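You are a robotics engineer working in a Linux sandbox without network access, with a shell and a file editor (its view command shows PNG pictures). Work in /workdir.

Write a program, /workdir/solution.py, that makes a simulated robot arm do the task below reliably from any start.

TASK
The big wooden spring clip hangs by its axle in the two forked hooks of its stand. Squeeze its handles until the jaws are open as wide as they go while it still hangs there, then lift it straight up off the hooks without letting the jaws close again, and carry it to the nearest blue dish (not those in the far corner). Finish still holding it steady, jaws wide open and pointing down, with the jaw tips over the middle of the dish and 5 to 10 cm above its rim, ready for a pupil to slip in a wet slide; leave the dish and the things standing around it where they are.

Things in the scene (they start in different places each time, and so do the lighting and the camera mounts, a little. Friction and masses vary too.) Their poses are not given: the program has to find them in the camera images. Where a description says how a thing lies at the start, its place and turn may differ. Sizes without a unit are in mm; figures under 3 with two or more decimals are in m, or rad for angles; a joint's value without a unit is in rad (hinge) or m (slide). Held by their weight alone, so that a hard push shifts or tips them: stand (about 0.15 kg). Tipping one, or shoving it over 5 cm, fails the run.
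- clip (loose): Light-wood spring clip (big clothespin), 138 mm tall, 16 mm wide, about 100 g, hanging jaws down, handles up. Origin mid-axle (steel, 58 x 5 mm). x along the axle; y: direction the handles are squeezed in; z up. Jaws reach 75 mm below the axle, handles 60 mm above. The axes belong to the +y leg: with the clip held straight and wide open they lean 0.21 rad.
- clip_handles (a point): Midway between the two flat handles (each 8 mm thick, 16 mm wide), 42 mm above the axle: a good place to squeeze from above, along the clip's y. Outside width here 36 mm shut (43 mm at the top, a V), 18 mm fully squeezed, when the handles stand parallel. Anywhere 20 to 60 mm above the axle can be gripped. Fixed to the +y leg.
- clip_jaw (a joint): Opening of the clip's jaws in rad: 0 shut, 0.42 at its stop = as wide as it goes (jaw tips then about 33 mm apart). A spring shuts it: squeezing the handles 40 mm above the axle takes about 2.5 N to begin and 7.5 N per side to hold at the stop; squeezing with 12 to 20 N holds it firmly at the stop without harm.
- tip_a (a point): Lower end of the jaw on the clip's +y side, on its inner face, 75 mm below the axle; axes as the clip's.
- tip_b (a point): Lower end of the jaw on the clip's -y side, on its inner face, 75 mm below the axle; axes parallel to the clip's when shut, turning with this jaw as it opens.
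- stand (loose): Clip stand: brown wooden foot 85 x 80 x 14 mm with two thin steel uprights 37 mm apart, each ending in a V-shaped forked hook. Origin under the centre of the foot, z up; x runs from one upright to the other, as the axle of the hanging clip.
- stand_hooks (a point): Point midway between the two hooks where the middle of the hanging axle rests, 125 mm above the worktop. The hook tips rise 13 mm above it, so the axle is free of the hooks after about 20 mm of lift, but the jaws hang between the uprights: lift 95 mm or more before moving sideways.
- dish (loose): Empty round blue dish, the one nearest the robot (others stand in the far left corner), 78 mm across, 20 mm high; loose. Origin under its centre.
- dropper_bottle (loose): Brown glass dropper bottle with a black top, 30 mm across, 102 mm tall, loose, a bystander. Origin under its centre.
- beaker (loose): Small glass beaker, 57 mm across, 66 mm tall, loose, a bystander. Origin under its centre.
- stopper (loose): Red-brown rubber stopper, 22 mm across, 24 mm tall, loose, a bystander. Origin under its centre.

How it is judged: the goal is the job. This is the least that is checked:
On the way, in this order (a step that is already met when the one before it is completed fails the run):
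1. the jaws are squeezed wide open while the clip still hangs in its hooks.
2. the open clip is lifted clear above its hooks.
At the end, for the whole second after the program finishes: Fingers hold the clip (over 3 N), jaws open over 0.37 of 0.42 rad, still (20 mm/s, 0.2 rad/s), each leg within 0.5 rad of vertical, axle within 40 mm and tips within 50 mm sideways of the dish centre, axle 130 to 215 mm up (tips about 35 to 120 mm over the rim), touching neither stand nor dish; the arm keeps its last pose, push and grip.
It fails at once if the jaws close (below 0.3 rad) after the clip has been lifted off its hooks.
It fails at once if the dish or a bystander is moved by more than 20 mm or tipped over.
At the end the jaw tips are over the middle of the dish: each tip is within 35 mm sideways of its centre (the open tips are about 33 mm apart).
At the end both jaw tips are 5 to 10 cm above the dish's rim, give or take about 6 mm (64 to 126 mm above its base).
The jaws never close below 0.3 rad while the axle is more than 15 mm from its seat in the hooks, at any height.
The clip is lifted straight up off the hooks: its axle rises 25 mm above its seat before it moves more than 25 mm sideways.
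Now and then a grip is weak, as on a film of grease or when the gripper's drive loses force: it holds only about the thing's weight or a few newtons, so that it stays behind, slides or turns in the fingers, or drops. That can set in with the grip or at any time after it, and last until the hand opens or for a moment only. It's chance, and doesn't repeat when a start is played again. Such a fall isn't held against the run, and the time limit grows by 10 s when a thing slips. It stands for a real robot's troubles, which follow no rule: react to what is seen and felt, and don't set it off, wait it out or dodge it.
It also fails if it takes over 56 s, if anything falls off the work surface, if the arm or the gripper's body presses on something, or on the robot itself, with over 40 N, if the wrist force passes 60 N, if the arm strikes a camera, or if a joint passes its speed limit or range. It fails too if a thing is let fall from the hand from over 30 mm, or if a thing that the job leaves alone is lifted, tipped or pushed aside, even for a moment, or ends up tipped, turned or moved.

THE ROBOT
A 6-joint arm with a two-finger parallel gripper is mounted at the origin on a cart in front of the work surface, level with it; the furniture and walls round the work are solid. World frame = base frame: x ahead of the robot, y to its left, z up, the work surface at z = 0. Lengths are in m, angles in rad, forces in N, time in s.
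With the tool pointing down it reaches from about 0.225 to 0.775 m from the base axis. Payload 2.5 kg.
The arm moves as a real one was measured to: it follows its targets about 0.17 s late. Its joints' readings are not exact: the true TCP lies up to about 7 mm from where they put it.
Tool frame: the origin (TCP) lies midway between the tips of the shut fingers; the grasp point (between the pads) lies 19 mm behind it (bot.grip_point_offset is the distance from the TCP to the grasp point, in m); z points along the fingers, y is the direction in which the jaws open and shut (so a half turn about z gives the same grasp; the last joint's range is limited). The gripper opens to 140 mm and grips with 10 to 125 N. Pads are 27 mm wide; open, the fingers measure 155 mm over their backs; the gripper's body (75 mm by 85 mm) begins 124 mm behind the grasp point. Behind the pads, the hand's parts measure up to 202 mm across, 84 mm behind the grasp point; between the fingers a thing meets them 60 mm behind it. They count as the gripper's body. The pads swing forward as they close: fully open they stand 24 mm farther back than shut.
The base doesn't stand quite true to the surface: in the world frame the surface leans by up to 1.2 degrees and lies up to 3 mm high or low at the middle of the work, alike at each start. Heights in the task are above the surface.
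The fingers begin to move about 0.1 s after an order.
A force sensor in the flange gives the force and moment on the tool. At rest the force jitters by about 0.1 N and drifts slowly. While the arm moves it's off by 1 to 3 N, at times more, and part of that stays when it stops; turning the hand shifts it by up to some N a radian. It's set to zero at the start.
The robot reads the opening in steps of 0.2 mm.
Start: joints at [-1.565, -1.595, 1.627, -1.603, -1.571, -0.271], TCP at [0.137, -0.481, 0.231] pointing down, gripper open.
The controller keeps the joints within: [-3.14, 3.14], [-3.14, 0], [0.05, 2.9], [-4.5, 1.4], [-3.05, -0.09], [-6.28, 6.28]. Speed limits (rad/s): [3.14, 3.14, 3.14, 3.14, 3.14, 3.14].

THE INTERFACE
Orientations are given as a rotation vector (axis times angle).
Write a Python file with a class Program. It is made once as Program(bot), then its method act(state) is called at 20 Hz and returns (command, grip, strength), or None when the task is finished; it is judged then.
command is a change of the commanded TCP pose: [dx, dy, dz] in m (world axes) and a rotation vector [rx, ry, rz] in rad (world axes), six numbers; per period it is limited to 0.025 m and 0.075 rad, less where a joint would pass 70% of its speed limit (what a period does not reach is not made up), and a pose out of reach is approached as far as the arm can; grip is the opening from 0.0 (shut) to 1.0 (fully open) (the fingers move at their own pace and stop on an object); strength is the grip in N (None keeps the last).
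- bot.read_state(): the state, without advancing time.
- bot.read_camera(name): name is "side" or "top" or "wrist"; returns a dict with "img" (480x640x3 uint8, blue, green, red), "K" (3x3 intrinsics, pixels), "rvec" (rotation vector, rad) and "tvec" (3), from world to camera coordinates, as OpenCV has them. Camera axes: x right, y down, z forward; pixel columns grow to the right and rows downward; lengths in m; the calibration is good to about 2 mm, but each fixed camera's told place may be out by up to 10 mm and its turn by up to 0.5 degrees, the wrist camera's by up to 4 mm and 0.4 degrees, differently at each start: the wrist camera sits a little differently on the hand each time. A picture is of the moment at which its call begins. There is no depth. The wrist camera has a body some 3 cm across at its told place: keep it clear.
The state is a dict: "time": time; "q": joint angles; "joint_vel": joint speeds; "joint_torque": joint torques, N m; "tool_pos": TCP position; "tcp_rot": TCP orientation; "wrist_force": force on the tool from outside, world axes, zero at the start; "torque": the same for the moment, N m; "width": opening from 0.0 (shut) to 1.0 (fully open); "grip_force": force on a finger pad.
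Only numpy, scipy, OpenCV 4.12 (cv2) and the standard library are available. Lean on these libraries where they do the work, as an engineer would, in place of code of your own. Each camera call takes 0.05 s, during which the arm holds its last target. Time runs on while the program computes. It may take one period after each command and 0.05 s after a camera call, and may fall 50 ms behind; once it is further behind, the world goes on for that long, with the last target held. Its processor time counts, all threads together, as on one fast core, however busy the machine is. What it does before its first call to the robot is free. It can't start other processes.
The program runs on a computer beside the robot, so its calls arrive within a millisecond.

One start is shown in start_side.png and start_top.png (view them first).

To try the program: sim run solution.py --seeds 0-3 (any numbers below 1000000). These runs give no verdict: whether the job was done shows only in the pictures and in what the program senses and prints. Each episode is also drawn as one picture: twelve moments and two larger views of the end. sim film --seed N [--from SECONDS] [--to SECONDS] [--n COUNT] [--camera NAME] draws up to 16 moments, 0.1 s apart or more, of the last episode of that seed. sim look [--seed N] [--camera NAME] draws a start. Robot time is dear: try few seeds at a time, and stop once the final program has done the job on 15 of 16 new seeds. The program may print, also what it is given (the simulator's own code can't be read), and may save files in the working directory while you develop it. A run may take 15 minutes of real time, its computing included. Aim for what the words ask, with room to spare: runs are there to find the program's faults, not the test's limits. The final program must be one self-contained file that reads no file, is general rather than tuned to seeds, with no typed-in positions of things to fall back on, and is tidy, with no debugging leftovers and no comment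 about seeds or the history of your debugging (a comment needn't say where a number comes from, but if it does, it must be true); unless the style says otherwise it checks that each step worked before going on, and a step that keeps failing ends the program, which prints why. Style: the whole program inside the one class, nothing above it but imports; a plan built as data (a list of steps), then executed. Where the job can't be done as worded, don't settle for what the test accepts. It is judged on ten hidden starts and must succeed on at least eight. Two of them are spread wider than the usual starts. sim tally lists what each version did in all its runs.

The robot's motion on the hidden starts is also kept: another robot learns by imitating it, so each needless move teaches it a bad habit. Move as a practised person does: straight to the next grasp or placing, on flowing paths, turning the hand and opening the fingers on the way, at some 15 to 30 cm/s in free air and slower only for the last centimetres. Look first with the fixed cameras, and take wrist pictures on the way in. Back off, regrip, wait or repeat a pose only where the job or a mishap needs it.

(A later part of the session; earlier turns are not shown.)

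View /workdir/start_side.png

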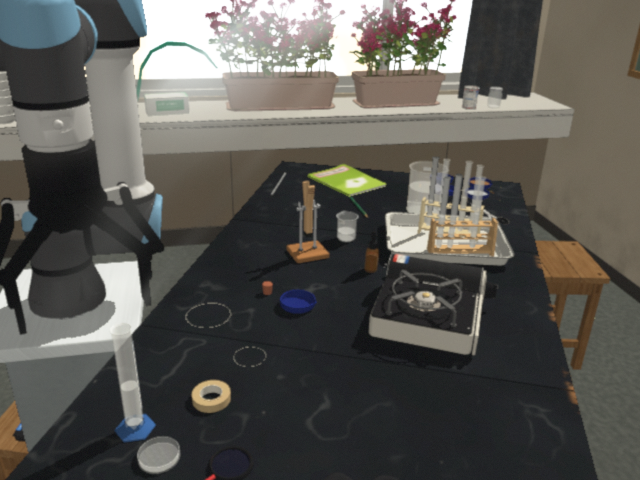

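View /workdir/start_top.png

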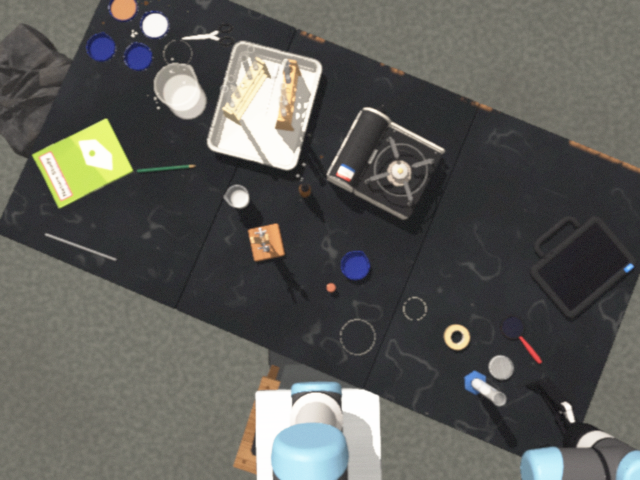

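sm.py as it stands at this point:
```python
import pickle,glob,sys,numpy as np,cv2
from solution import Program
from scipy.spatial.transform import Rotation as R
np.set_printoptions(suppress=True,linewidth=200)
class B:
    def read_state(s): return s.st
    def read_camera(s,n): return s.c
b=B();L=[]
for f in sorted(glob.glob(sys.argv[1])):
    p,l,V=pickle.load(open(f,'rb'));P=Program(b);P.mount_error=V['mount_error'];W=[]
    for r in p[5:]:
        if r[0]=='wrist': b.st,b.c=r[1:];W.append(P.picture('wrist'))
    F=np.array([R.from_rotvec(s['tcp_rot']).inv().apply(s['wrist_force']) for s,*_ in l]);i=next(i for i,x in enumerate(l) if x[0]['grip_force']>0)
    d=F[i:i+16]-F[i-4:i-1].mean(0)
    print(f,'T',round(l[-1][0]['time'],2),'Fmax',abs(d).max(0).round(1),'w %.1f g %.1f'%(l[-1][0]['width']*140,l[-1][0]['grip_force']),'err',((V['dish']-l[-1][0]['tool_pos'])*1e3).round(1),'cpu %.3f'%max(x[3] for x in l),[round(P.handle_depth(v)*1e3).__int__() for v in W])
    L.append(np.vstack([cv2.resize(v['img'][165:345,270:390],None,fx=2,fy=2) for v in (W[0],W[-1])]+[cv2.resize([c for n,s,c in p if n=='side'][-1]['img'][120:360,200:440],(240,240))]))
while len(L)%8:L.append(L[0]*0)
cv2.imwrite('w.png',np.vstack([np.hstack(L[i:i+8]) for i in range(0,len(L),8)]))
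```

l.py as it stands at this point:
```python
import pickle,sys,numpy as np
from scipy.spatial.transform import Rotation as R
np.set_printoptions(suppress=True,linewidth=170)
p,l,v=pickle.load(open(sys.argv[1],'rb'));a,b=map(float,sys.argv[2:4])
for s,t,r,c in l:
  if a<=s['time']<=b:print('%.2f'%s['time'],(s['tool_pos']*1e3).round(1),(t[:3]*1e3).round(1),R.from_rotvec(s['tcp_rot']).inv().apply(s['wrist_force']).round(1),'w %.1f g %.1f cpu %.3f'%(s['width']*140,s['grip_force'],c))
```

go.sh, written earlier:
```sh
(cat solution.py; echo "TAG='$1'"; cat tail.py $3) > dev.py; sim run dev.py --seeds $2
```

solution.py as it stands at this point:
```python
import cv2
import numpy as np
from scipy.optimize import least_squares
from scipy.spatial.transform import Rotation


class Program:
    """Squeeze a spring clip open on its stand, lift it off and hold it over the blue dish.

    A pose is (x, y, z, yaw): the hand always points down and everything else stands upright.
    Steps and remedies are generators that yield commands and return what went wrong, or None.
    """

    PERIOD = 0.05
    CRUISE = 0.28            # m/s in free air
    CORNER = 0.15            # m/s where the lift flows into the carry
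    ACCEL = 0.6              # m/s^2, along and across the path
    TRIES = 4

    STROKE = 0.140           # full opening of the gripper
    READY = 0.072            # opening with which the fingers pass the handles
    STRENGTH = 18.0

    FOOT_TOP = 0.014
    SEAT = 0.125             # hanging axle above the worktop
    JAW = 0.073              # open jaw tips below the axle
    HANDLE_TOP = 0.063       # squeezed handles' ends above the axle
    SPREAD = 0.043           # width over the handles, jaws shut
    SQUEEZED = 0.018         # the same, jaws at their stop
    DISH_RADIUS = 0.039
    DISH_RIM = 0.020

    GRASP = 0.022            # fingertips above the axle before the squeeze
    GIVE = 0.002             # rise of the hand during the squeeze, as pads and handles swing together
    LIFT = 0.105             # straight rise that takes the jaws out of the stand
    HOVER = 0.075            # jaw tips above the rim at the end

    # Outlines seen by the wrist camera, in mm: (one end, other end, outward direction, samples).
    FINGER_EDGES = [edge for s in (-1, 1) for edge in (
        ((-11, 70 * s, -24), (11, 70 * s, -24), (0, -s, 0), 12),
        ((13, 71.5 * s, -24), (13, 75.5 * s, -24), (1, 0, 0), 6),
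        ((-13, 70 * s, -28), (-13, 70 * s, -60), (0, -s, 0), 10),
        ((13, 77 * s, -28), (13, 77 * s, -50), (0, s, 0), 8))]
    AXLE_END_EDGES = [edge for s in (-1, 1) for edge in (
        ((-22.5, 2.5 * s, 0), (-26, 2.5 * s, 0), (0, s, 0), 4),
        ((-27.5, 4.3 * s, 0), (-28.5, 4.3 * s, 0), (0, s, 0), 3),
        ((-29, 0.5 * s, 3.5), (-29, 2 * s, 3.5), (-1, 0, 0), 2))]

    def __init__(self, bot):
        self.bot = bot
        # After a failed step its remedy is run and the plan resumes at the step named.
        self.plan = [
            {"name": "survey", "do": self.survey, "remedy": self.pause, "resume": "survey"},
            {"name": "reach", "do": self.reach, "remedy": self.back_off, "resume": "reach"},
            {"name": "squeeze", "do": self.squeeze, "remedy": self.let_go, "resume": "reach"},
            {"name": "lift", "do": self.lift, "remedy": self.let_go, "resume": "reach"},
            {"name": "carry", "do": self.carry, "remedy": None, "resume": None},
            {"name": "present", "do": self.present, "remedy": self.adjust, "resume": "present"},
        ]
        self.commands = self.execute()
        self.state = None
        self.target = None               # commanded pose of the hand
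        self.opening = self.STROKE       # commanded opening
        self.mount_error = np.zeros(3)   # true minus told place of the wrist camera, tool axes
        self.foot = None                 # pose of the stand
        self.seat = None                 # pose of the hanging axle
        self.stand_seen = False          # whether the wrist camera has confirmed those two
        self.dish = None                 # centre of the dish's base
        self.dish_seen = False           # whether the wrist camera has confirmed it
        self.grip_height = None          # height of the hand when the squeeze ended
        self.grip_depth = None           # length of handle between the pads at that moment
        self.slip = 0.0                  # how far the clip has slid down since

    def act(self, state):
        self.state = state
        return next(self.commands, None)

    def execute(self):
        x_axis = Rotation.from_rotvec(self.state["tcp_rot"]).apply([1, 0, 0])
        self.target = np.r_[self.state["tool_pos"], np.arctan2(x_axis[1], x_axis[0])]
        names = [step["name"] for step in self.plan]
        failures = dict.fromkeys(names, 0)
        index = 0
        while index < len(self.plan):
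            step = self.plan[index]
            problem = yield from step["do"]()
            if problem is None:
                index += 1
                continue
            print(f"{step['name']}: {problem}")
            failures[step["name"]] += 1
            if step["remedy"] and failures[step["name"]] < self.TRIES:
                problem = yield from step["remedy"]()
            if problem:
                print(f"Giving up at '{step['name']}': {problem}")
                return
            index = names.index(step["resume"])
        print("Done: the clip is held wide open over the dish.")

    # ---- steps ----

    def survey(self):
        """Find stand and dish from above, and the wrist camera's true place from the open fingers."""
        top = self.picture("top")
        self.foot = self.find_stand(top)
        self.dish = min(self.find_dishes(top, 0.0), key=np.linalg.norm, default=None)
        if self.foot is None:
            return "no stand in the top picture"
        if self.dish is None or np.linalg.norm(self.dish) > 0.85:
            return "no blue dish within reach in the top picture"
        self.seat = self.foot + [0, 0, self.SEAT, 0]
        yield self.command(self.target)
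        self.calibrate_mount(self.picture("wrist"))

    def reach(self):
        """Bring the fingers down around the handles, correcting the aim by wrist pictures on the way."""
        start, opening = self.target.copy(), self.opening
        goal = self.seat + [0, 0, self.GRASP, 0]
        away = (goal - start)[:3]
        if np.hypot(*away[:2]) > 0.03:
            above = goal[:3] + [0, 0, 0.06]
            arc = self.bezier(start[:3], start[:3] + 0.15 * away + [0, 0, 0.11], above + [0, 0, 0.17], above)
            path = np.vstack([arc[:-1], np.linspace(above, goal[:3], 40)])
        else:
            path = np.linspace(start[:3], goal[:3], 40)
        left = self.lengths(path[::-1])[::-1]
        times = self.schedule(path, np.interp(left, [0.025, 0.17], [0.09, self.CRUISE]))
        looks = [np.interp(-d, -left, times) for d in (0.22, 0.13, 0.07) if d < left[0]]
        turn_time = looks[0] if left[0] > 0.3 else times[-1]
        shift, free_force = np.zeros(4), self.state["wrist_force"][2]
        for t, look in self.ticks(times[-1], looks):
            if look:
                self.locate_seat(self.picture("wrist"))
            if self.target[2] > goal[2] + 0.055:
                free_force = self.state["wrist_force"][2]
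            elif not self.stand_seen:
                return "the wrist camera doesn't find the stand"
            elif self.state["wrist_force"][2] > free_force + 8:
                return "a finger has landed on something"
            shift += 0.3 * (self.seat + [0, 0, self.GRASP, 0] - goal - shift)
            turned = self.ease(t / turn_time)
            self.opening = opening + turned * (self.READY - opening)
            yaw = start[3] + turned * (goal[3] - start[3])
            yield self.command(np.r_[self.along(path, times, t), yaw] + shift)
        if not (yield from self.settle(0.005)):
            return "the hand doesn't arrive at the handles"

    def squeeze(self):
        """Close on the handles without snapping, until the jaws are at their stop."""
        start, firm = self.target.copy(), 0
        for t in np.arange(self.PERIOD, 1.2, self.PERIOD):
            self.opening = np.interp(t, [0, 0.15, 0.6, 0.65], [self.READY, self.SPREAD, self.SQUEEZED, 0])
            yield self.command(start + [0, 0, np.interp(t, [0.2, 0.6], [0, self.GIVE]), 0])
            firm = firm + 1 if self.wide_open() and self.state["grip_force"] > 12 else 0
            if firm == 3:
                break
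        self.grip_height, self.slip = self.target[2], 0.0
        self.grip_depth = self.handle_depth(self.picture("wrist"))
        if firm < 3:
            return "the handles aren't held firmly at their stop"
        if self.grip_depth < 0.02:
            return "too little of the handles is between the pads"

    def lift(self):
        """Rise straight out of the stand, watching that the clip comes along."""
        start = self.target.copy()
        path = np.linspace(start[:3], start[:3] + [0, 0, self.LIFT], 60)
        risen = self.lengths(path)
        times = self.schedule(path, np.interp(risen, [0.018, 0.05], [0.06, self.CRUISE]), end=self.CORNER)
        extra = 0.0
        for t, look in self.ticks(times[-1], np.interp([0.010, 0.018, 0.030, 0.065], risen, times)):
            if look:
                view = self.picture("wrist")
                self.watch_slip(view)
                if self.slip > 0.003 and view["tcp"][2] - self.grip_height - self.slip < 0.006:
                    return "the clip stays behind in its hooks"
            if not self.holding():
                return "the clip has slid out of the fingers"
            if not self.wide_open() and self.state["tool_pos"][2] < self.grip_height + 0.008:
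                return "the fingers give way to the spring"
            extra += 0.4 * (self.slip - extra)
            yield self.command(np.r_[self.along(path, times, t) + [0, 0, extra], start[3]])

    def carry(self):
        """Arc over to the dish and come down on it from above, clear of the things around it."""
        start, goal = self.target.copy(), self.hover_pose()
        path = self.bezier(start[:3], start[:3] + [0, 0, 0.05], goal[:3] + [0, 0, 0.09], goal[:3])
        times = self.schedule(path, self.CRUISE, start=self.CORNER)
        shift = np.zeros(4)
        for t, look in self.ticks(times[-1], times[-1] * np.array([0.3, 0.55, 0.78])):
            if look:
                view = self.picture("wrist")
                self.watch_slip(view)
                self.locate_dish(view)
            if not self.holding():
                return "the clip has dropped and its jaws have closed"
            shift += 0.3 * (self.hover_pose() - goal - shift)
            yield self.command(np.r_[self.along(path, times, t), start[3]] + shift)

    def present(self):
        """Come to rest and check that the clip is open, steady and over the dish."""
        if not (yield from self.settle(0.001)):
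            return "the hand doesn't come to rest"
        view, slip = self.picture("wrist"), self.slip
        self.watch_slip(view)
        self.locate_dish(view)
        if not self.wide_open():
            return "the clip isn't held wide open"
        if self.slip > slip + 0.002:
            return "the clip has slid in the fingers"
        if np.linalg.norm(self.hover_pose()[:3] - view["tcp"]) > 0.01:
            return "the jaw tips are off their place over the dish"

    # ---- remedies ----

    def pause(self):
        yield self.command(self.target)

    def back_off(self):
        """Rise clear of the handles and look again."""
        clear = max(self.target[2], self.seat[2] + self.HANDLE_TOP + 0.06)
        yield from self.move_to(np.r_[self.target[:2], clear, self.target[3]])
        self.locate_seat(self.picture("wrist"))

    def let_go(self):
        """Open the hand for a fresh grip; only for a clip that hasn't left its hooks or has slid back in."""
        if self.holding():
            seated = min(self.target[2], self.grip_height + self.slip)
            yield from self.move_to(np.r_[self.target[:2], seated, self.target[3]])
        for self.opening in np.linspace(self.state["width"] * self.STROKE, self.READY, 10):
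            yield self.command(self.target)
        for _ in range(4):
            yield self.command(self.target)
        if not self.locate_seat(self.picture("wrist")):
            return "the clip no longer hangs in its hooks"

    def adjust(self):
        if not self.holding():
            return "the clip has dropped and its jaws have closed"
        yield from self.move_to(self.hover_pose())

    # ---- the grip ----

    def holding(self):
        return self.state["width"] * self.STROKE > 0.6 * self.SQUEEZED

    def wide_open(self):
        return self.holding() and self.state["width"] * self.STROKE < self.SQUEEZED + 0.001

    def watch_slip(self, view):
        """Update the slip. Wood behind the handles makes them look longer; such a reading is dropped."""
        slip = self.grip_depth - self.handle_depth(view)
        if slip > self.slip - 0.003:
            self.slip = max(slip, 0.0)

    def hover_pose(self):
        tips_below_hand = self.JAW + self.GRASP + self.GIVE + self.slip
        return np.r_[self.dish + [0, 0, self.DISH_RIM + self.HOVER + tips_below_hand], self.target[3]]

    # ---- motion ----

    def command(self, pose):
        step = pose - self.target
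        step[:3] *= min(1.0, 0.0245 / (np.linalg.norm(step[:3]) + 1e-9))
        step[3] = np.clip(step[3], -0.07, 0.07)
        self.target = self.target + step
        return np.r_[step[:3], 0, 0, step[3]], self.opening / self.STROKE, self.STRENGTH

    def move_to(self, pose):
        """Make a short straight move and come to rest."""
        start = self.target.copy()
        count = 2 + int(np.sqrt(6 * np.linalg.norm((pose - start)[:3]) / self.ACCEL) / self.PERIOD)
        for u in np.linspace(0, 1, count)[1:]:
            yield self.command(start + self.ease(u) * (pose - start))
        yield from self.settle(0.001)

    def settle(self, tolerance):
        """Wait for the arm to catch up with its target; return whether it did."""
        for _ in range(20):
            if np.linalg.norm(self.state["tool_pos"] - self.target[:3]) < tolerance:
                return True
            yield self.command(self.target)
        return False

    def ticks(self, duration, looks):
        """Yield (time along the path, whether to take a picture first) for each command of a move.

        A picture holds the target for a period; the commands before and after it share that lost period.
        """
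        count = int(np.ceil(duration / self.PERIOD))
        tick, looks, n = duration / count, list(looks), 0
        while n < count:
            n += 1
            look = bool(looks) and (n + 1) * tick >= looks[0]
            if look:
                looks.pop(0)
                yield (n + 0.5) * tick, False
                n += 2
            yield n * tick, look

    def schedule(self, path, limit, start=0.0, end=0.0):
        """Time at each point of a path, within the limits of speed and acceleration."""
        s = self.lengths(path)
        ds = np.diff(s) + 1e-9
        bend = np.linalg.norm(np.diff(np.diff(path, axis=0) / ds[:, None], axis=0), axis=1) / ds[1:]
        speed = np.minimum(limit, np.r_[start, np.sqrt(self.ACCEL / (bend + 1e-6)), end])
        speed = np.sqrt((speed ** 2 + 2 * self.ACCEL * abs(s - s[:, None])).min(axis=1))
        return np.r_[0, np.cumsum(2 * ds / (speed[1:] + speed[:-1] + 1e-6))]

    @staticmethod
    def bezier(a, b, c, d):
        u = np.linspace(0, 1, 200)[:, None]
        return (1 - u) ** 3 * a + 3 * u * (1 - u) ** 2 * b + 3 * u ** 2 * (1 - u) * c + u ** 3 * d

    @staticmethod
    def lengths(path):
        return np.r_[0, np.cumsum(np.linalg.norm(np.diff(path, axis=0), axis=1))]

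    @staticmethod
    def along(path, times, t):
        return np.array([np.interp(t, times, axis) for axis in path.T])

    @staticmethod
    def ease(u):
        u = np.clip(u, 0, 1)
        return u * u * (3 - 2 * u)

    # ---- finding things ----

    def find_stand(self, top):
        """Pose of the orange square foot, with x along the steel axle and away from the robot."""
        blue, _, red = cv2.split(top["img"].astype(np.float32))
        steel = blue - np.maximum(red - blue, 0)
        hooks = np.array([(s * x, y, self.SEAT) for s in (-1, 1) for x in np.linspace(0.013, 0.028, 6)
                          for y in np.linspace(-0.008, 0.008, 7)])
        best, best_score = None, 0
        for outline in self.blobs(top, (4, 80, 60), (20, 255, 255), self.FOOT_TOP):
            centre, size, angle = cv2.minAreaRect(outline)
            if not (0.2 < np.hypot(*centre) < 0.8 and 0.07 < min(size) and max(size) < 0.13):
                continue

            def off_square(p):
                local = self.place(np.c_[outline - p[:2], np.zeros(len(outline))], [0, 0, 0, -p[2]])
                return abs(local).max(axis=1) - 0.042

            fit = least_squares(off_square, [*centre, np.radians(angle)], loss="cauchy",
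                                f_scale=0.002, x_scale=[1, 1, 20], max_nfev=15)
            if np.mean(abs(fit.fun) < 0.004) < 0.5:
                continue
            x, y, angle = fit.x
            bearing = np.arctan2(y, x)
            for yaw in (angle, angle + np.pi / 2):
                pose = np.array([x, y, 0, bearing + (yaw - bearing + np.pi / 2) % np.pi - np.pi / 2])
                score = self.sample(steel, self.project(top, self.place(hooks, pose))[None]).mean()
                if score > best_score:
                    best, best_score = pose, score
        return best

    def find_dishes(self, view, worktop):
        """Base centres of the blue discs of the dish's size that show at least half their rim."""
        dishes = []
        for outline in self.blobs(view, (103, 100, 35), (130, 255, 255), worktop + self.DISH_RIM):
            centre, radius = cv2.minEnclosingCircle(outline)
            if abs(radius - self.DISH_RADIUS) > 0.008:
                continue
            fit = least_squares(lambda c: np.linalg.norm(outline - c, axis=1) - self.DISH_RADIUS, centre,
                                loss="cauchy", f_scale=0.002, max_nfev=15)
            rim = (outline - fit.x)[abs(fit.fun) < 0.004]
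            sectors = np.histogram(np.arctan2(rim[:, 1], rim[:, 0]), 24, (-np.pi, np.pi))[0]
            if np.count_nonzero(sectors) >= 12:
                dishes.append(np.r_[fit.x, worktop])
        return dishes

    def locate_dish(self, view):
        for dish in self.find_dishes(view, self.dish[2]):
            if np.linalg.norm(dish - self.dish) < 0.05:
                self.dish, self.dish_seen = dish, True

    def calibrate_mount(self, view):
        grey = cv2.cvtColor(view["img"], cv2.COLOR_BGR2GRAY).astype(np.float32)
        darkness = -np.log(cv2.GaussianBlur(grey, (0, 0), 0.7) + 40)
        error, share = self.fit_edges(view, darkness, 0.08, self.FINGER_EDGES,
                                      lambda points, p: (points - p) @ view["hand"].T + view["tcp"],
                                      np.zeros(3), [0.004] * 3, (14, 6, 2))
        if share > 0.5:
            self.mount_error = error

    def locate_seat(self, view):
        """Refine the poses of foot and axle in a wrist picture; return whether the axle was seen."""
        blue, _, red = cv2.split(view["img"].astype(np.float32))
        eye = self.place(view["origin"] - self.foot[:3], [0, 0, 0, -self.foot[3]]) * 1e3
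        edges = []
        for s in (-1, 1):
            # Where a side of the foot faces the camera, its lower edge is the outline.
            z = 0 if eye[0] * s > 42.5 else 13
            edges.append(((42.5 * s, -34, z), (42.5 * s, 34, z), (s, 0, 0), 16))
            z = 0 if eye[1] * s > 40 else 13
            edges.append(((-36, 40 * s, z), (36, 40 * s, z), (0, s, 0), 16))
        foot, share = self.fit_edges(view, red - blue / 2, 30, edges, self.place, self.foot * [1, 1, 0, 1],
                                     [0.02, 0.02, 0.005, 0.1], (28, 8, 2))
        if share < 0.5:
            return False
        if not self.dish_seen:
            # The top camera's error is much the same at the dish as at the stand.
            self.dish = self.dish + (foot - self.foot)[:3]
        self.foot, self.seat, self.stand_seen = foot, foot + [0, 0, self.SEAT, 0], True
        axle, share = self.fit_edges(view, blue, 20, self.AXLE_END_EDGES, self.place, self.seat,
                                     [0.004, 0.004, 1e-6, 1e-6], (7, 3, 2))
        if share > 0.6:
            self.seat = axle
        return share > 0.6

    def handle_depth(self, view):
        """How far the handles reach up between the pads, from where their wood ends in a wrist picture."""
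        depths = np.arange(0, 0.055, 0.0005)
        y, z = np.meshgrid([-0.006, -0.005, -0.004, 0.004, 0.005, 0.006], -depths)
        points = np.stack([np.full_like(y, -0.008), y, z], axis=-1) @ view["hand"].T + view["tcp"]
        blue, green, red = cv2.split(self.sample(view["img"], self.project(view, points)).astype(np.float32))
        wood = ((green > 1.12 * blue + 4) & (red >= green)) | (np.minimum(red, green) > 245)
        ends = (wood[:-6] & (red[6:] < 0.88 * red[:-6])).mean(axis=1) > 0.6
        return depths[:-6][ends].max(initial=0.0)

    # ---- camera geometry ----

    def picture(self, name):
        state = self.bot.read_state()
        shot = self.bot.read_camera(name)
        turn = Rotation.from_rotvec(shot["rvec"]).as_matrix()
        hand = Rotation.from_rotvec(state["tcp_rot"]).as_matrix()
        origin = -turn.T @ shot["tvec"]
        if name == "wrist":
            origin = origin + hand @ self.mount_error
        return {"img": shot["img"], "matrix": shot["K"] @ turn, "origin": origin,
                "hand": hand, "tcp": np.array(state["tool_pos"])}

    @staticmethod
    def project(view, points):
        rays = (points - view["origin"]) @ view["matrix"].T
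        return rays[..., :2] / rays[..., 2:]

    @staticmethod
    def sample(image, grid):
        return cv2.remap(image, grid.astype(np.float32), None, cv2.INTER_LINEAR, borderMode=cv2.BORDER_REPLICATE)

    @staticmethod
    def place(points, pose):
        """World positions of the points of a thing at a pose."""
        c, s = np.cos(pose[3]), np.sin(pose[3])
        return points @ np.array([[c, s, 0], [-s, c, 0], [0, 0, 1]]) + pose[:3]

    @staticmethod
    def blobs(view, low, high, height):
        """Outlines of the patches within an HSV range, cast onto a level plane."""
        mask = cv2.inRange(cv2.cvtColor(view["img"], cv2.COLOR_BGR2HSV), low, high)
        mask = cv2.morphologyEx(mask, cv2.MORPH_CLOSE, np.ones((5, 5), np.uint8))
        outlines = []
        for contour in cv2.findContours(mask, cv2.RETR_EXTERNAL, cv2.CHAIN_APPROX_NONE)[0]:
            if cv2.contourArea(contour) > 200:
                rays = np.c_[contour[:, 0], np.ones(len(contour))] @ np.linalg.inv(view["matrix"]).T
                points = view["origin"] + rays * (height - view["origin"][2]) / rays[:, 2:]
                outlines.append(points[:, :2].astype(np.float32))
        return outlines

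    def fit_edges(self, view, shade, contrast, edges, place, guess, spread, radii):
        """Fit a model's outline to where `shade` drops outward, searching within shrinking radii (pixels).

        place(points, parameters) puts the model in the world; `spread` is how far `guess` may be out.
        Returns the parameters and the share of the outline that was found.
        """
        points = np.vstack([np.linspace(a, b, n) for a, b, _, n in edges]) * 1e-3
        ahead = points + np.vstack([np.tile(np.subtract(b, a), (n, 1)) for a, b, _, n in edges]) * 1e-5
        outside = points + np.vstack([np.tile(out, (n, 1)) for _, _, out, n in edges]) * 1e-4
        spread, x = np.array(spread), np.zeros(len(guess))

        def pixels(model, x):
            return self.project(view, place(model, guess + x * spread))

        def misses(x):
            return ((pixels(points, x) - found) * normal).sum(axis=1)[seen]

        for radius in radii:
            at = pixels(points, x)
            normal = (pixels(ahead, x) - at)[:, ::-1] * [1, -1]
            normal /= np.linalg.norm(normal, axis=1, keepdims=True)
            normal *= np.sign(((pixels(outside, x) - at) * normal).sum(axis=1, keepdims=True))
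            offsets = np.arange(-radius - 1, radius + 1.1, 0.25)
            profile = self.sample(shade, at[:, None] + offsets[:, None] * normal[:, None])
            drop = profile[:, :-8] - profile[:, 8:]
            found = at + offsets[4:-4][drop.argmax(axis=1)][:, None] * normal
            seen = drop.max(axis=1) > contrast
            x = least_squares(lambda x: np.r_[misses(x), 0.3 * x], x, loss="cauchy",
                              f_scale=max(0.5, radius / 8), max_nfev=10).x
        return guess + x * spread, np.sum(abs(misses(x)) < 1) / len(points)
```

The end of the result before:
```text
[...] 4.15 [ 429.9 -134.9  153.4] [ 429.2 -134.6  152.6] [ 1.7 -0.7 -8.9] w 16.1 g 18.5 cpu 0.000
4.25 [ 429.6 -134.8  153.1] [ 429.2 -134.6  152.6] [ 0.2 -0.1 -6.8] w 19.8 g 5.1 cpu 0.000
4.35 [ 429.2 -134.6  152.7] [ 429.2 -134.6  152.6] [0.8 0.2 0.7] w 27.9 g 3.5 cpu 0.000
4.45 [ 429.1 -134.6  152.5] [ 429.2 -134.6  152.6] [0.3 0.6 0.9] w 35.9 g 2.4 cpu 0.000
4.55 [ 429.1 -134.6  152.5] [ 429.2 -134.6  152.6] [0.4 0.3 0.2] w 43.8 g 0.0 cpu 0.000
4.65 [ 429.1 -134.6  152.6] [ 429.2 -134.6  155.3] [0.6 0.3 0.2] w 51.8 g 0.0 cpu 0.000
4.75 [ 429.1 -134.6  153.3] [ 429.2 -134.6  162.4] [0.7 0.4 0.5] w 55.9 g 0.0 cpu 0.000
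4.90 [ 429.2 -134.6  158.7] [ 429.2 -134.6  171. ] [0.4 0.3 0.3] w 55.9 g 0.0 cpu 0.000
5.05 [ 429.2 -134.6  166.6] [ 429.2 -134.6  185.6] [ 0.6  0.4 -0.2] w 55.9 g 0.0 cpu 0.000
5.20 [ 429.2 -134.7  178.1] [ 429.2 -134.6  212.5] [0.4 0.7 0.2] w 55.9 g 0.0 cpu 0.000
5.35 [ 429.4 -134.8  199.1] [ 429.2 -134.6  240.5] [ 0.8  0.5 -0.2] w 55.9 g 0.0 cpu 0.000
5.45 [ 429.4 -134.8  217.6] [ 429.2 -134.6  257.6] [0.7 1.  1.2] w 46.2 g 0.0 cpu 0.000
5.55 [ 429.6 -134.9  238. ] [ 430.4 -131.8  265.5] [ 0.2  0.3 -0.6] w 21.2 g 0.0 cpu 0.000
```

```bash
cd /workdir; cat > h.py <<'E'
import pickle,glob,cv2,numpy as np
T=[pickle.load(open(f,'rb'))['top'] for f in sorted(glob.glob('d/p*'))]+[pickle.load(open(f,'rb'))[0][0][2] for f in glob.glob('d/r_d*')]
from solution import Program
P=Program(None)
for c in T:
    R=cv2.Rodrigues(c['rvec'])[0];v=dict(img=c['img'],matrix=c['K']@R,origin=-R.T@c['tvec']);h=cv2.cvtColor(c['img'],cv2.COLOR_BGR2HSV)
    d=min(P.find_dishes(v,0),key=np.linalg.norm);o=[]
    for p in (d,np.array([.305,-.505,0.])):
        x,y=P.project(v,p).astype(int);o.append(np.percentile(h[y-6:y+6,x-6:x+6].reshape(-1,3),[10,50,90],axis=0).T.astype(int).tolist())
    print(*o)
cv2.imwrite('s.png',cv2.resize(c['img'][y-60:y+60,x-80:x+60],None,fx=4,fy=4))
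E
python3 h.py
```

View /workdir/s.png

```text
[[116, 116, 117], [165, 169, 173], [155, 160, 164]] [[116, 122, 127], [54, 65, 75], [54, 58, 61]]
[[116, 117, 117], [168, 171, 174], [168, 174, 179]] [[110, 122, 135], [19, 48, 72], [39, 53, 64]]
[[116, 116, 117], [164, 167, 171], [150, 153, 156]] [[118, 122, 126], [54, 63, 72], [54, 58, 61]]
[[116, 117, 117], [167, 170, 174], [150, 155, 159]] [[118, 123, 128], [55, 68, 78], [53, 57, 60]]
[[116, 117, 117], [172, 175, 178], [184, 188, 191]] [[117, 122, 125], [29, 73, 81], [45, 63, 67]]
[[116, 117, 117], [168, 172, 174], [189, 193, 199]] [[120, 123, 126], [59, 69, 76], [65, 69, 73]]
[[117, 117, 117], [170, 173, 176], [174, 178, 181]] [[120, 125, 150], [19, 60, 74], [43, 61, 65]]
[[116, 117, 117], [170, 174, 177], [177, 180, 183]] [[118, 122, 125], [51, 68, 76], [55, 61, 64]]
[[116, 117, 117], [166, 169, 172], [166, 170, 173]] [[118, 122, 125], [60, 67, 76], [60, 64, 67]]
[[116, 117, 117], [166, 170, 172], [177, 182, 189]] [[120, 125, 140], [16, 62, 74], [41, 63, 68]]
[[116, 116, 117], [171, 174, 178], [173, 177, 180]] [[118, 122, 126], [61, 68, 77], [56, 59, 61]]
[[116, 117, 117], [167, 171, 175], [150, 157, 160]] [[114, 123, 143], [16, 63, 77], [44, 52, 60]]
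[[116, 117, 117], [172, 175, 177], [177, 182, 186]] [[118, 122, 125], [66, 75, 82], [61, 64, 66]]
```

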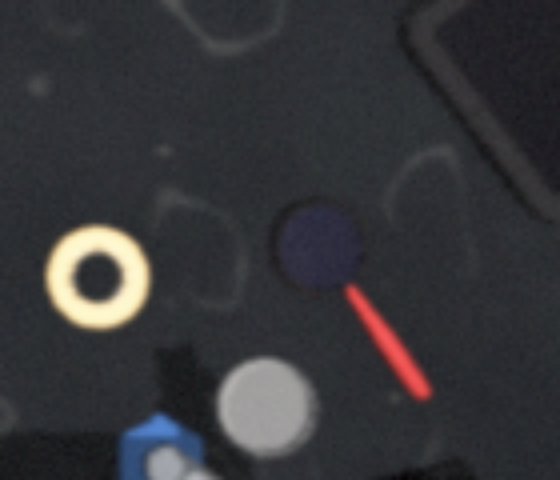

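```bash
cd /workdir; python3 - <<'E'
s=open('solution.py').read()
def rep(a,b):
    global s
    assert s.count(a)==1,a
    s=s.replace(a,b)
rep('"remedy": None, "resume": None','"remedy": self.let_go, "resume": "reach"')
rep('if step["remedy"] and failures','if failures')
rep('''            if not self.holding():
                return "the clip has dropped and its jaws have closed"
            shift''','''            if not self.holding():
                return "the clip has slid out of the fingers"
            shift''')
rep('''"""Open the hand for a fresh grip; only for a clip that hasn't left its hooks or has slid back in."""''','''"""Open the hand for a fresh grip on a clip that has stayed in its hooks or slid back into them."""''')
rep('''            seated = min(self.target[2], self.grip_height + self.slip)
''','''            yield self.command(np.r_[self.target[:2], min(self.target[2], self.state["tool_pos"][2]), self.target[3]])
            seated = min(self.target[2], self.grip_height + self.slip)
''')
rep('''        foot, share = self.fit_edges(view, red - blue / 2, 30, edges, self.place, self.foot * [1, 1, 0, 1],
                                     [0.02, 0.02, 0.005, 0.1], (28, 8, 2))
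''','''        # From close up the clip hides the foot's far edge, so the height found earlier is kept.
        close = view["tcp"][2] < self.seat[2] + self.HANDLE_TOP
        foot, share = self.fit_edges(view, red - blue / 2, 30, edges, self.place, self.foot * [1, 1, close, 1],
                                     [0.02, 0.02, 1e-6 if close else 0.005, 0.1], (28, 8, 2))
''')
rep('''        if not self.locate_seat(self.picture("wrist")):
            return "the clip no longer hangs in its hooks"''','''        if not self.locate_seat(self.picture("wrist")):
            return "the clip is neither in the hand nor to be seen in its hooks"''')
open('solution.py','w').write(s)
E
sh go.sh e 12 i2.py; sh go.sh f 13 i1.py; python3 sm.py 'd/r_[ef]*'; python3 l.py d/r_e* 5.3 9 | awk 'NR%2';python3 l.py d/r_f* 6.5 9.5 | awk 'NR%2'
```

```text
seed 12: ran (12.8 s)
  peaks (forces smoothed over 0.04 s; joint_speed as a share of its limit): {'wrist_N': 13.23, 'joint_speed': 0.24}
  printed:
    carry: the clip has slid out of the fingers
    Done: the clip is held wide open over the dish.
    d/r_e_430_-136.pkl
seed 12 drawn, picture: /workdir/pics/film_29_12.png
1 run
seed 13: ran (14.2 s)
  peaks (forces smoothed over 0.04 s; joint_speed as a share of its limit): {'wrist_N': 14.01, 'joint_speed': 0.23}
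  printed:
    squeeze: the handles aren't held firmly at their stop
    lift: the clip stays behind in its hooks
    Done: the clip is held wide open over the dish.
    d/r_f_483_-74.pkl
seed 13 drawn, picture: /workdir/pics/film_30_13.png
1 run
d/r_e_430_-136.pkl T 11.3 Fmax [ 1.5  1.7 10.4] w 16.1 g 17.5 err [  -2.     2.7 -192.8] cpu 0.046 [39, 10, 5, 0, 0, 0, 0, 38, 38, 38, 38, 38, 38, 38, 38, 38, 38]
d/r_f_483_-74.pkl T 12.7 Fmax [ 1.6  4.2 11.2] w 16.1 g 17.5 err [  -1.3    3.  -203. ] cpu 0.048 [41, 11, 40, 40, 40, 2, 40, 40, 40, 40, 40, 40, 40, 40, 40, 40]
5.35 [ 429.4 -134.8  199.1] [ 429.2 -134.6  240.5] [ 0.8  0.5 -0.2] w 55.9 g 0.0 cpu 0.000
5.45 [ 429.4 -134.8  217.6] [ 429.2 -134.6  257.6] [0.7 1.  1.2] w 46.2 g 0.0 cpu 0.000
5.55 [ 429.6 -134.9  238. ] [ 430.4 -131.8  265.5] [ 0.2  0.3 -0.6] w 21.2 g 0.0 cpu 0.000
5.65 [ 429.9 -134.2  253.4] [ 430.4 -131.8  265.5] [0.5 0.7 0.1] w 0.5 g 0.0 cpu 0.000
5.75 [ 430.3 -132.8  261.5] [ 430.4 -131.8  265.5] [ 0.5  0.6 -0.4] w 7.9 g 0.0 cpu 0.000
5.85 [ 430.4 -132.2  264.3] [ 430.4 -131.8  265.5] [ 0.9  1.  -0.1] w 22.2 g 0.0 cpu 0.000
5.95 [ 430.4 -131.9  265.1] [ 430.4 -131.8  265.5] [0.8 0.6 0.3] w 36.3 g 0.0 cpu 0.000
6.05 [ 430.4 -131.9  265.4] [ 430.4 -131.8  265.5] [ 0.5  0.5 -0.1] w 50.4 g 0.0 cpu 0.000
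6.15 [ 430.4 -131.8  265.4] [ 430.4 -131.8  265.5] [ 1.   0.8 -0. ] w 64.5 g 0.0 cpu 0.000
6.25 [ 430.4 -131.8  265.5] [ 430.4 -131.8  265.5] [0.7 0.5 0.2] w 72.0 g 0.0 cpu 0.000
6.40 [ 430.4 -131.8  265.5] [ 430.4 -131.9  262.5] [0.8 0.7 0.1] w 72.0 g 0.0 cpu 0.000
6.50 [ 430.4 -131.9  264.6] [ 430.3 -132.1  253.5] [ 0.2  0.8 -0.2] w 72.0 g 0.0 cpu 0.000
6.60 [ 430.4 -132.   260.7] [ 430.2 -132.5  238.7] [ 0.6  0.6 -0.8] w 72.0 g 0.0 cpu 0.000
6.70 [ 430.5 -132.3  251.9] [ 430.  -132.9  218.9] [ 0.3  0.7 -1.5] w 72.0 g 0.0 cpu 0.000
6.85 [ 430.2 -132.7  230.4] [ 429.4 -133.1  201.7] [0.4 0.1 0.2] w 72.0 g 0.0 cpu 0.000
6.95 [ 430.  -133.   216.8] [ 429.  -133.2  189.9] [ 1.1 -0.4  0.1] w 72.0 g 0.0 cpu 0.000
7.05 [ 429.5 -133.1  203.2] [ 428.8 -133.4  179.7] [1.2 0.  0.5] w 72.0 g 0.0 cpu 0.000
7.15 [ 429.2 -133.3  191.3] [ 428.7 -133.6  170.5] [0.2 1.2 0.2] w 72.0 g 0.0 cpu 0.000
7.25 [ 428.9 -133.4  180.8] [ 428.6 -133.8  161.5] [ 0.5  1.1 -0.8] w 72.0 g 0.0 cpu 0.000
7.35 [ 428.8 -133.6  171.3] [ 428.5 -134.   153.4] [ 0.9  0.5 -0.7] w 72.0 g 0.0 cpu 0.000
7.45 [ 428.6 -133.8  162.3] [ 428.5 -134.   150.4] [ 1.   0.9 -0.5] w 72.0 g 0.0 cpu 0.001
7.55 [ 428.5 -133.9  155.5] [ 428.5 -134.   150.4] [1.5 0.4 0.3] w 72.0 g 0.0 cpu 0.000
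7.65 [ 428.4 -134.   152.1] [ 428.5 -134.   150.4] [ 0.5  0.6 -0.1] w 72.0 g 0.0 cpu 0.000
7.75 [ 428.4 -134.   150.9] [ 428.5 -134.   150.4] [ 0.3  0.7 -0.1] w 63.4 g 0.0 cpu 0.000
7.85 [ 428.4 -134.   150.5] [ 428.5 -134.   150.9] [ 0.5  0.6 -0.2] w 44.1 g 0.0 cpu 0.000
7.95 [ 428.7 -134.2  151. ] [ 428.5 -134.   151.4] [ 0.3  0.8 -6. ] w 37.6 g 3.3 cpu 0.000
8.05 [ 428.8 -134.3  151.5] [ 428.5 -134.   151.9] [ 0.   0.8 -8.1] w 32.1 g 4.1 cpu 0.001
8.15 [ 428.9 -134.3  152.1] [ 428.5 -134.   152.4] [ 0.1  0.6 -8.8] w 26.7 g 4.7 cpu 0.000
8.25 [ 428.9 -134.4  152.6] [ 428.5 -134.   152.4] [ 0.1  0.6 -9.3] w 21.0 g 5.3 cpu 0.000
8.35 [ 429.  -134.3  153.1] [ 428.5 -134.   152.4] [  0.4   0.2 -10.9] w 16.1 g 18.5 cpu 0.001
8.45 [ 429.1 -134.4  153.1] [ 428.5 -134.   153.5] [ 1.4 -0.  -9.8] w 16.1 g 18.5 cpu 0.006
8.60 [ 429.  -134.3  153.2] [ 428.5 -134.   157.9] [ 2.4  0.7 -5.3] w 16.1 g 18.0 cpu 0.000
8.70 [ 428.4 -134.   154.4] [ 428.5 -134.   166.5] [0.6 0.6 1.6] w 16.1 g 17.5 cpu 0.006
8.85 [ 428.4 -134.   160.7] [ 428.5 -134.   176.6] [0.5 0.7 1.8] w 16.1 g 17.5 cpu 0.008
9.00 [ 428.4 -134.   169.1] [ 428.5 -134.   197.3] [0.8 0.4 1.9] w 16.1 g 17.5 cpu 0.005
6.50 [482.1 -73.1 152.9] [481.9 -72.9 152.4] [ 1.   1.4 -0.4] w 72.0 g 0.0 cpu 0.034
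6.65 [482.1 -73.  152.8] [481.1 -72.1 150.9] [ 1.9  1.5 -0.4] w 72.0 g 0.0 cpu 0.000
6.75 [481.7 -72.7 152. ] [481.1 -72.1 150.9] [ 1.4  1.7 -0.4] w 72.0 g 0.0 cpu 0.000
6.85 [481.3 -72.3 151.3] [481.1 -72.1 150.9] [1.3 1.9 0.1] w 63.4 g 0.0 cpu 0.000
6.95 [481.2 -72.2 151. ] [481.1 -72.1 151.4] [ 1.3  1.7 -0. ] w 44.1 g 0.0 cpu 0.000
7.05 [481.4 -72.3 151.5] [481.1 -72.1 151.9] [ 1.4  2.4 -5.5] w 37.6 g 3.2 cpu 0.000
7.15 [481.5 -72.3 152.1] [481.1 -72.1 152.4] [ 1.3  1.5 -7.8] w 32.1 g 4.0 cpu 0.000
7.25 [481.6 -72.4 152.6] [481.1 -72.1 152.9] [ 0.9  1.7 -8.7] w 26.7 g 4.7 cpu 0.000
7.35 [481.6 -72.4 153.2] [481.1 -72.1 152.9] [ 0.9  1.8 -9.2] w 21.0 g 5.3 cpu 0.000
7.45 [481.7 -72.3 153.6] [481.1 -72.1 152.9] [  1.2   0.6 -10.5] w 16.1 g 18.7 cpu 0.000
7.55 [481.8 -72.3 153.7] [481.1 -72.1 154. ] [ 2.3  0.8 -9.9] w 16.1 g 18.6 cpu 0.008
7.70 [481.7 -72.2 153.8] [481.1 -72.1 158.4] [ 3.8  0.9 -5.3] w 16.1 g 18.2 cpu 0.000
7.80 [481.1 -72.1 154.9] [481.1 -72.1 167.4] [1.5 1.5 1.6] w 16.1 g 17.5 cpu 0.007
7.95 [481.  -72.1 161.2] [481.1 -72.1 161.2] [1.9 1.6 1.9] w 16.1 g 17.5 cpu 0.009
8.10 [481.5 -72.3 167.7] [481.1 -72.1 160.5] [ 1.4  2.1 -0.9] w 16.1 g 17.6 cpu 0.000
8.20 [481.1 -72.1 163.6] [481.1 -72.1 160.2] [1.5 2.1 1.3] w 16.1 g 17.5 cpu 0.000
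8.30 [481.  -72.1 161.3] [481.1 -72.1 160.2] [1.4 0.9 1.1] w 16.1 g 17.5 cpu 0.000
8.40 [481.  -72.1 160.5] [481.1 -72.1 160.2] [1.6 1.5 1. ] w 16.1 g 17.5 cpu 0.000
8.50 [481.  -72.1 160.2] [481.1 -72.1 160.2] [1.7 1.6 1.1] w 16.1 g 17.5 cpu 0.000
8.60 [481.  -72.1 160.2] [481.1 -72.1 160.2] [1.7 1.7 0.8] w 28.2 g 3.3 cpu 0.000
8.70 [481.  -72.1 160.2] [481.1 -72.1 160.2] [2.  2.  0.6] w 40.5 g 1.7 cpu 0.000
8.80 [481.1 -72.1 160.2] [481.1 -72.1 160.2] [ 1.6  1.7 -0.2] w 53.0 g 0.0 cpu 0.000
8.90 [481.1 -72.2 160.2] [481.1 -72.1 160.2] [ 2.   1.7 -0.5] w 65.3 g 0.0 cpu 0.000
9.00 [481.1 -72.2 160.2] [481.1 -72.1 160.2] [ 1.8  1.6 -0.4] w 72.0 g 0.0 cpu 0.001
9.15 [481.1 -72.1 160.2] [480.9 -72.1 157.2] [ 1.9  1.6 -0.2] w 72.0 g 0.0 cpu 0.000
9.25 [481.1 -72.2 159.6] [480.6 -72.  151.6] [ 1.6  1.5 -0.7] w 72.0 g 0.0 cpu 0.001
9.35 [480.9 -72.1 156.2] [480.6 -71.9 150.9] [ 1.5  1.8 -0.4] w 72.0 g 0.0 cpu 0.000
9.45 [480.6 -72.  152.9] [480.6 -71.9 150.9] [ 1.2  1.4 -0.1] w 72.0 g 0.0 cpu 0.000
```

```bash
cd /workdir; sim run solution.py --seeds 100-107 | grep -v printed; sim run solution.py --seeds 108-115| grep -v printed; cat > m.py <<'E'
import glob,cv2,numpy as np
L=[]
for s in range(100,116):
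    im=cv2.imread(sorted(glob.glob('pics/film_*_%d.png'%s))[-1]);w=im[675:,:600][140:330,210:400];w=(255*(w/255)**.6).astype('u1')
    L.append(np.vstack([cv2.resize(w,(240,240)),cv2.resize(im[450:675,900:1200][40:190,75:225],(240,240)),cv2.resize(im[675:,600:][90:350,170:430],(240,240))]));cv2.putText(L[-1],str(s),(5,20),0,.7,(0,255,255),2)
cv2.imwrite('s.png',np.vstack([np.hstack(L[:8]),np.hstack(L[8:])]))
E
python3 m.py
```

View /workdir/s.png

```text
seed 100: ran (8.65 s)
  peaks (forces smoothed over 0.04 s; joint_speed as a share of its limit): {'wrist_N': 13.51, 'joint_speed': 0.24}
    Done: the clip is held wide open over the dish.
seed 101: ran (8.4 s)
  peaks (forces smoothed over 0.04 s; joint_speed as a share of its limit): {'wrist_N': 13.56, 'joint_speed': 0.23}
    Done: the clip is held wide open over the dish.
seed 102: ran (9.2 s)
  peaks (forces smoothed over 0.04 s; joint_speed as a share of its limit): {'wrist_N': 11.38, 'joint_speed': 0.26}
    Done: the clip is held wide open over the dish.
seed 103: ran (8.5 s)
  peaks (forces smoothed over 0.04 s; joint_speed as a share of its limit): {'wrist_N': 12.78, 'joint_speed': 0.21}
    Done: the clip is held wide open over the dish.
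seed 104: ran (10.1 s)
  peaks (forces smoothed over 0.04 s; joint_speed as a share of its limit): {'wrist_N': 11.2, 'joint_speed': 0.25}
    Done: the clip is held wide open over the dish.
seed 105: ran (9.85 s)
  peaks (forces smoothed over 0.04 s; joint_speed as a share of its limit): {'wrist_N': 10.42, 'joint_speed': 0.26}
    Done: the clip is held wide open over the dish.
seed 106: ran (8.2 s)
  peaks (forces smoothed over 0.04 s; joint_speed as a share of its limit): {'wrist_N': 11.36, 'joint_speed': 0.2}
    Done: the clip is held wide open over the dish.
seed 107: ran (9.45 s)
  peaks (forces smoothed over 0.04 s; joint_speed as a share of its limit): {'wrist_N': 12.37, 'joint_speed': 0.23}
    Done: the clip is held wide open over the dish.
seed 100 drawn, picture: /workdir/pics/film_38_100.png
seed 101 drawn, picture: /workdir/pics/film_38_101.png
seed 102 drawn, picture: /workdir/pics/film_38_102.png
seed 103 drawn, picture: /workdir/pics/film_38_103.png
seed 104 drawn, picture: /workdir/pics/film_38_104.png
seed 105 drawn, picture: /workdir/pics/film_38_105.png
seed 106 drawn, picture: /workdir/pics/film_38_106.png
seed 107 drawn, picture: /workdir/pics/film_38_107.png
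8 run
seed 108: ran (9.35 s)
  peaks (forces smoothed over 0.04 s; joint_speed as a share of its limit): {'wrist_N': 12.14, 'joint_speed': 0.24}
    Done: the clip is held wide open over the dish.
seed 109: ran (8.45 s)
  peaks (forces smoothed over 0.04 s; joint_speed as a share of its limit): {'wrist_N': 9.95, 'joint_speed': 0.19}
    Done: the clip is held wide open over the dish.
seed 110: ran (8.25 s)
  peaks (forces smoothed over 0.04 s; joint_speed as a share of its limit): {'wrist_N': 13.2, 'joint_speed': 0.26}
    Done: the clip is held wide open over the dish.
seed 111: ran (8.8 s)
  peaks (forces smoothed over 0.04 s; joint_speed as a share of its limit): {'wrist_N': 12.96, 'joint_speed': 0.3}
    Done: the clip is held wide open over the dish.
seed 112: ran (9.4 s)
  peaks (forces smoothed over 0.04 s; joint_speed as a share of its limit): {'wrist_N': 10.26, 'joint_speed': 0.28}
    Done: the clip is held wide open over the dish.
seed 113: ran (9.35 s)
  peaks (forces smoothed over 0.04 s; joint_speed as a share of its limit): {'wrist_N': 9.64, 'joint_speed': 0.24}
    Done: the clip is held wide open over the dish.
seed 114: ran (8.15 s)
  peaks (forces smoothed over 0.04 s; joint_speed as a share of its limit): {'wrist_N': 12.38, 'joint_speed': 0.29}
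    Done: the clip is held wide open over the dish.
seed 115: ran (8.45 s)
  peaks (forces smoothed over 0.04 s; joint_speed as a share of its limit): {'wrist_N': 10.93, 'joint_speed': 0.32}
    Done: the clip is held wide open over the dish.
seed 108 drawn, picture: /workdir/pics/film_46_108.png
seed 109 drawn, picture: /workdir/pics/film_46_109.png
seed 110 drawn, picture: /workdir/pics/film_46_110.png
seed 111 drawn, picture: /workdir/pics/film_46_111.png
seed 112 drawn, picture: /workdir/pics/film_46_112.png
seed 113 drawn, picture: /workdir/pics/film_46_113.png
seed 114 drawn, picture: /workdir/pics/film_46_114.png
seed 115 drawn, picture: /workdir/pics/film_46_115.png
8 run
```

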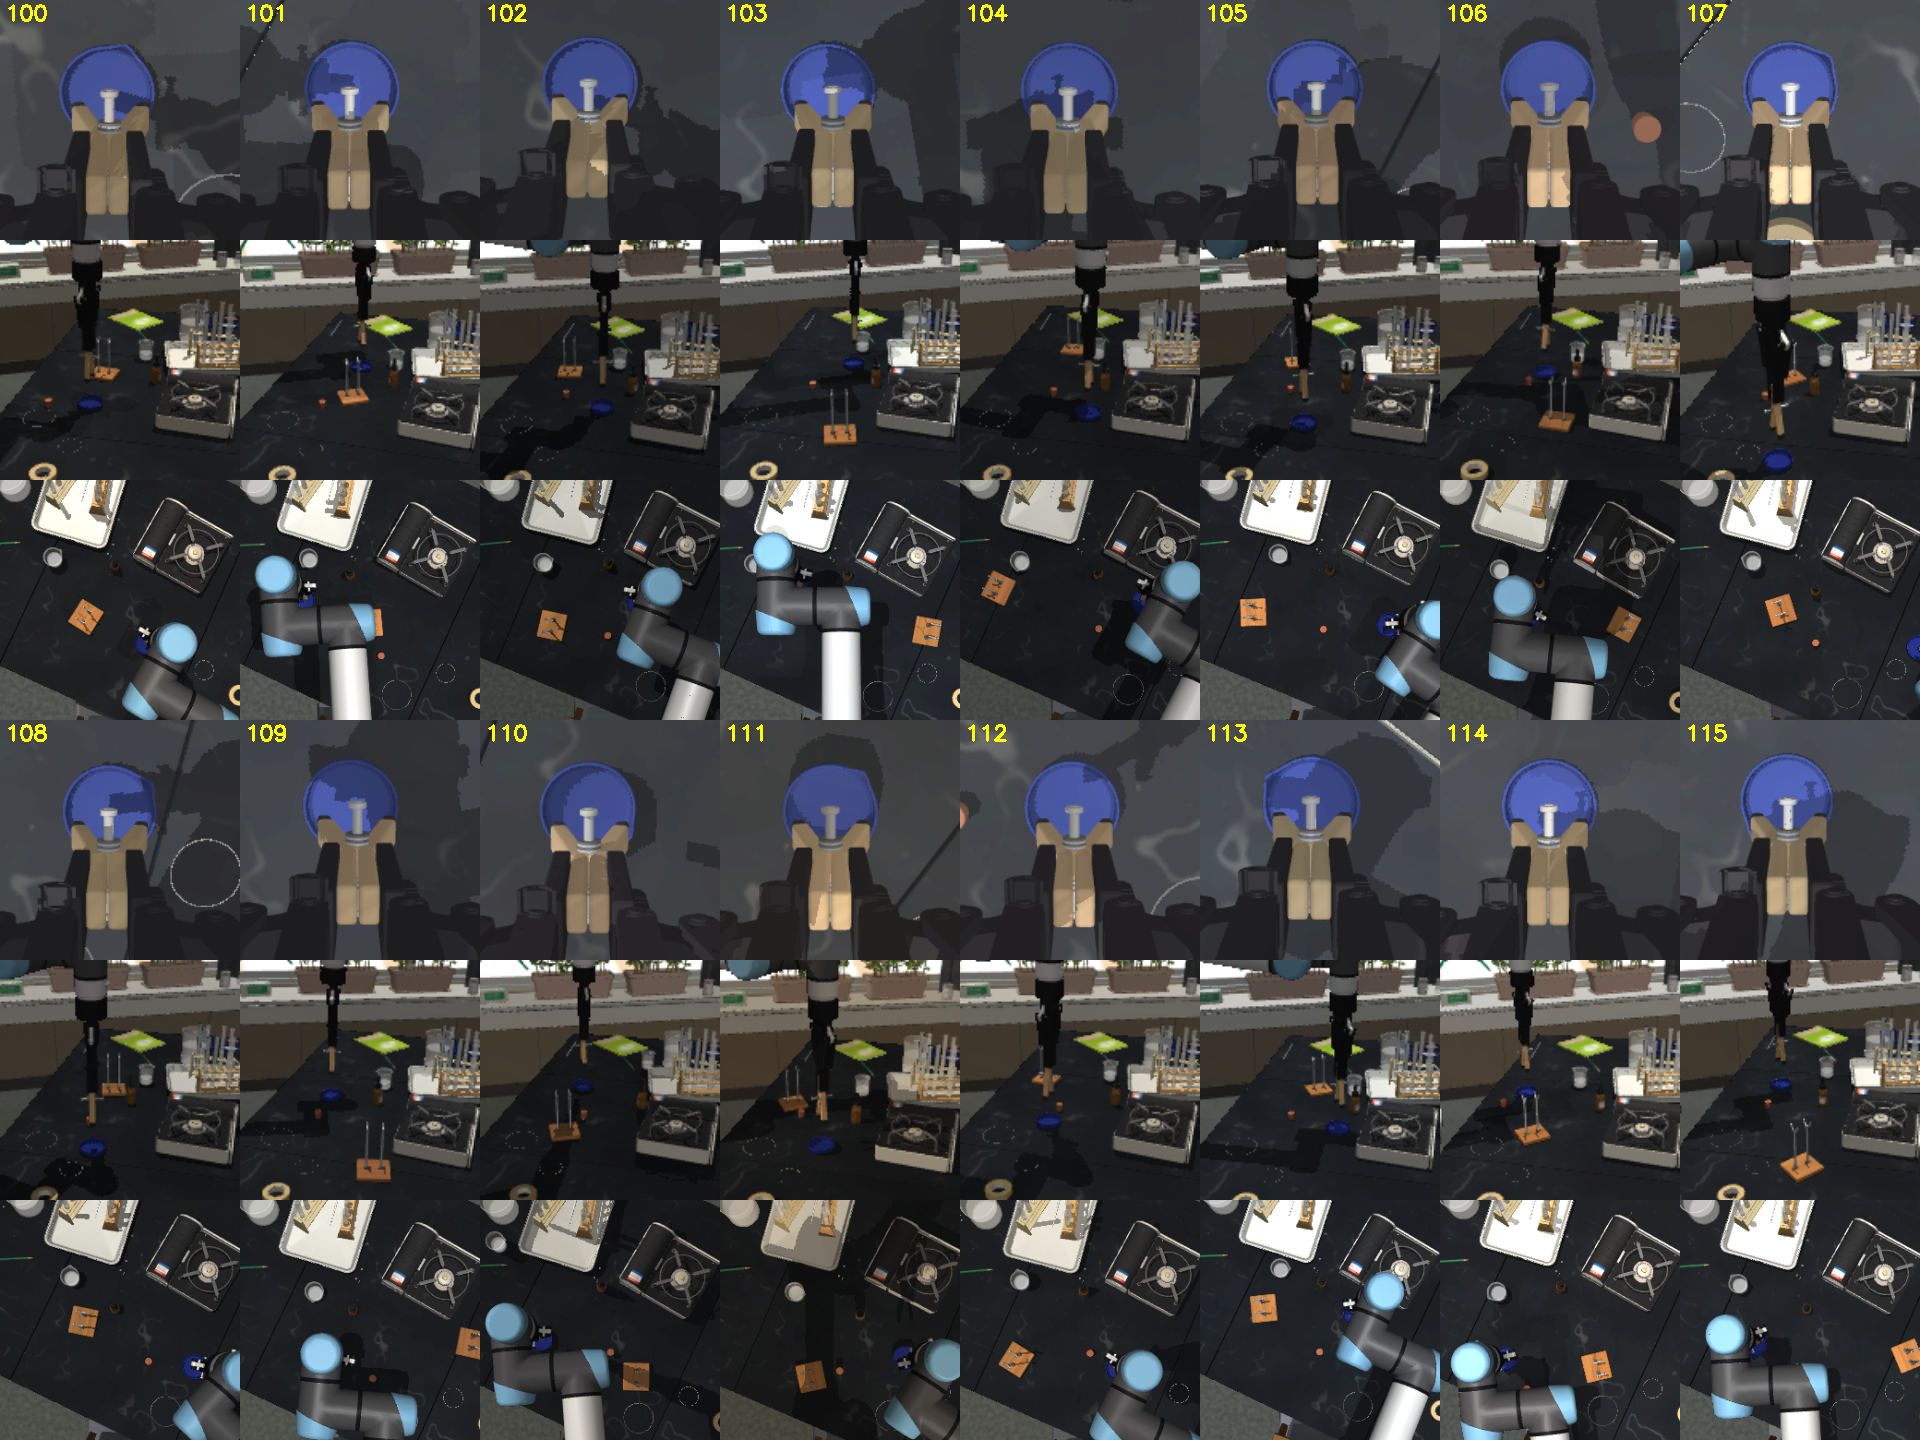

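```bash
cd /workdir; sim tally; grep -n "print\|open(\|seed" solution.py | grep -v wide_open; head -8 solution.py; mkdir -p scratch; mv c.py e.py h.py i1.py i2.py l.py m.py off.py probe.py probe2.py q.py sm.py tail.py v.py dev.py go.sh s.png t.png w.png d scratch/; rm -rf __pycache__; ls
```

```text
version 1, probe.py: 12 runs, on seeds 0-11; peak wrist force 0 N, highest fall 0 mm, largest shift of a thing to be left alone 1 mm
version 2, probe2.py: 3 runs, on seeds 0-2; peak wrist force 2 N, highest fall 0 mm, largest shift of a thing to be left alone 0 mm
version 3, dev.py: 3 runs, on seeds 0-2; peak wrist force 17 N, highest fall 0 mm, largest shift of a thing to be left alone 0 mm
version 4, dev.py: 8 runs, on seeds 3-10; peak wrist force 15 N, highest fall 0 mm, largest shift of a thing to be left alone 0 mm
version 5, dev.py: 1 runs, on seeds 11; peak wrist force 13 N, highest fall 2 mm, largest shift of a thing to be left alone 0 mm
version 6, dev.py: 1 runs, on seeds 12; peak wrist force 13 N, highest fall 1 mm, largest shift of a thing to be left alone 0 mm
version 7, dev.py: 1 runs, on seeds 12; peak wrist force 13 N, highest fall 1 mm, largest shift of a thing to be left alone 0 mm
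version 8, dev.py: 1 runs, on seeds 13; peak wrist force 14 N, highest fall 2 mm, largest shift of a thing to be left alone 0 mm
version 9, solution.py as it stands: 16 runs, on seeds 100-115; peak wrist force 14 N, highest fall 0 mm, largest shift of a thing to be left alone 1 mm
90:            print(f"{step['name']}: {problem}")
95:                print(f"Giving up at '{step['name']}': {problem}")
98:        print("Done: the clip is held wide open over the dish.")
import cv2
import numpy as np
from scipy.optimize import least_squares
from scipy.spatial.transform import Rotation


class Program:
    """Squeeze a spring clip open on its stand, lift it off and hold it over the blue dish.
pics
scratch
solution.py
start_side.png
start_top.png
```

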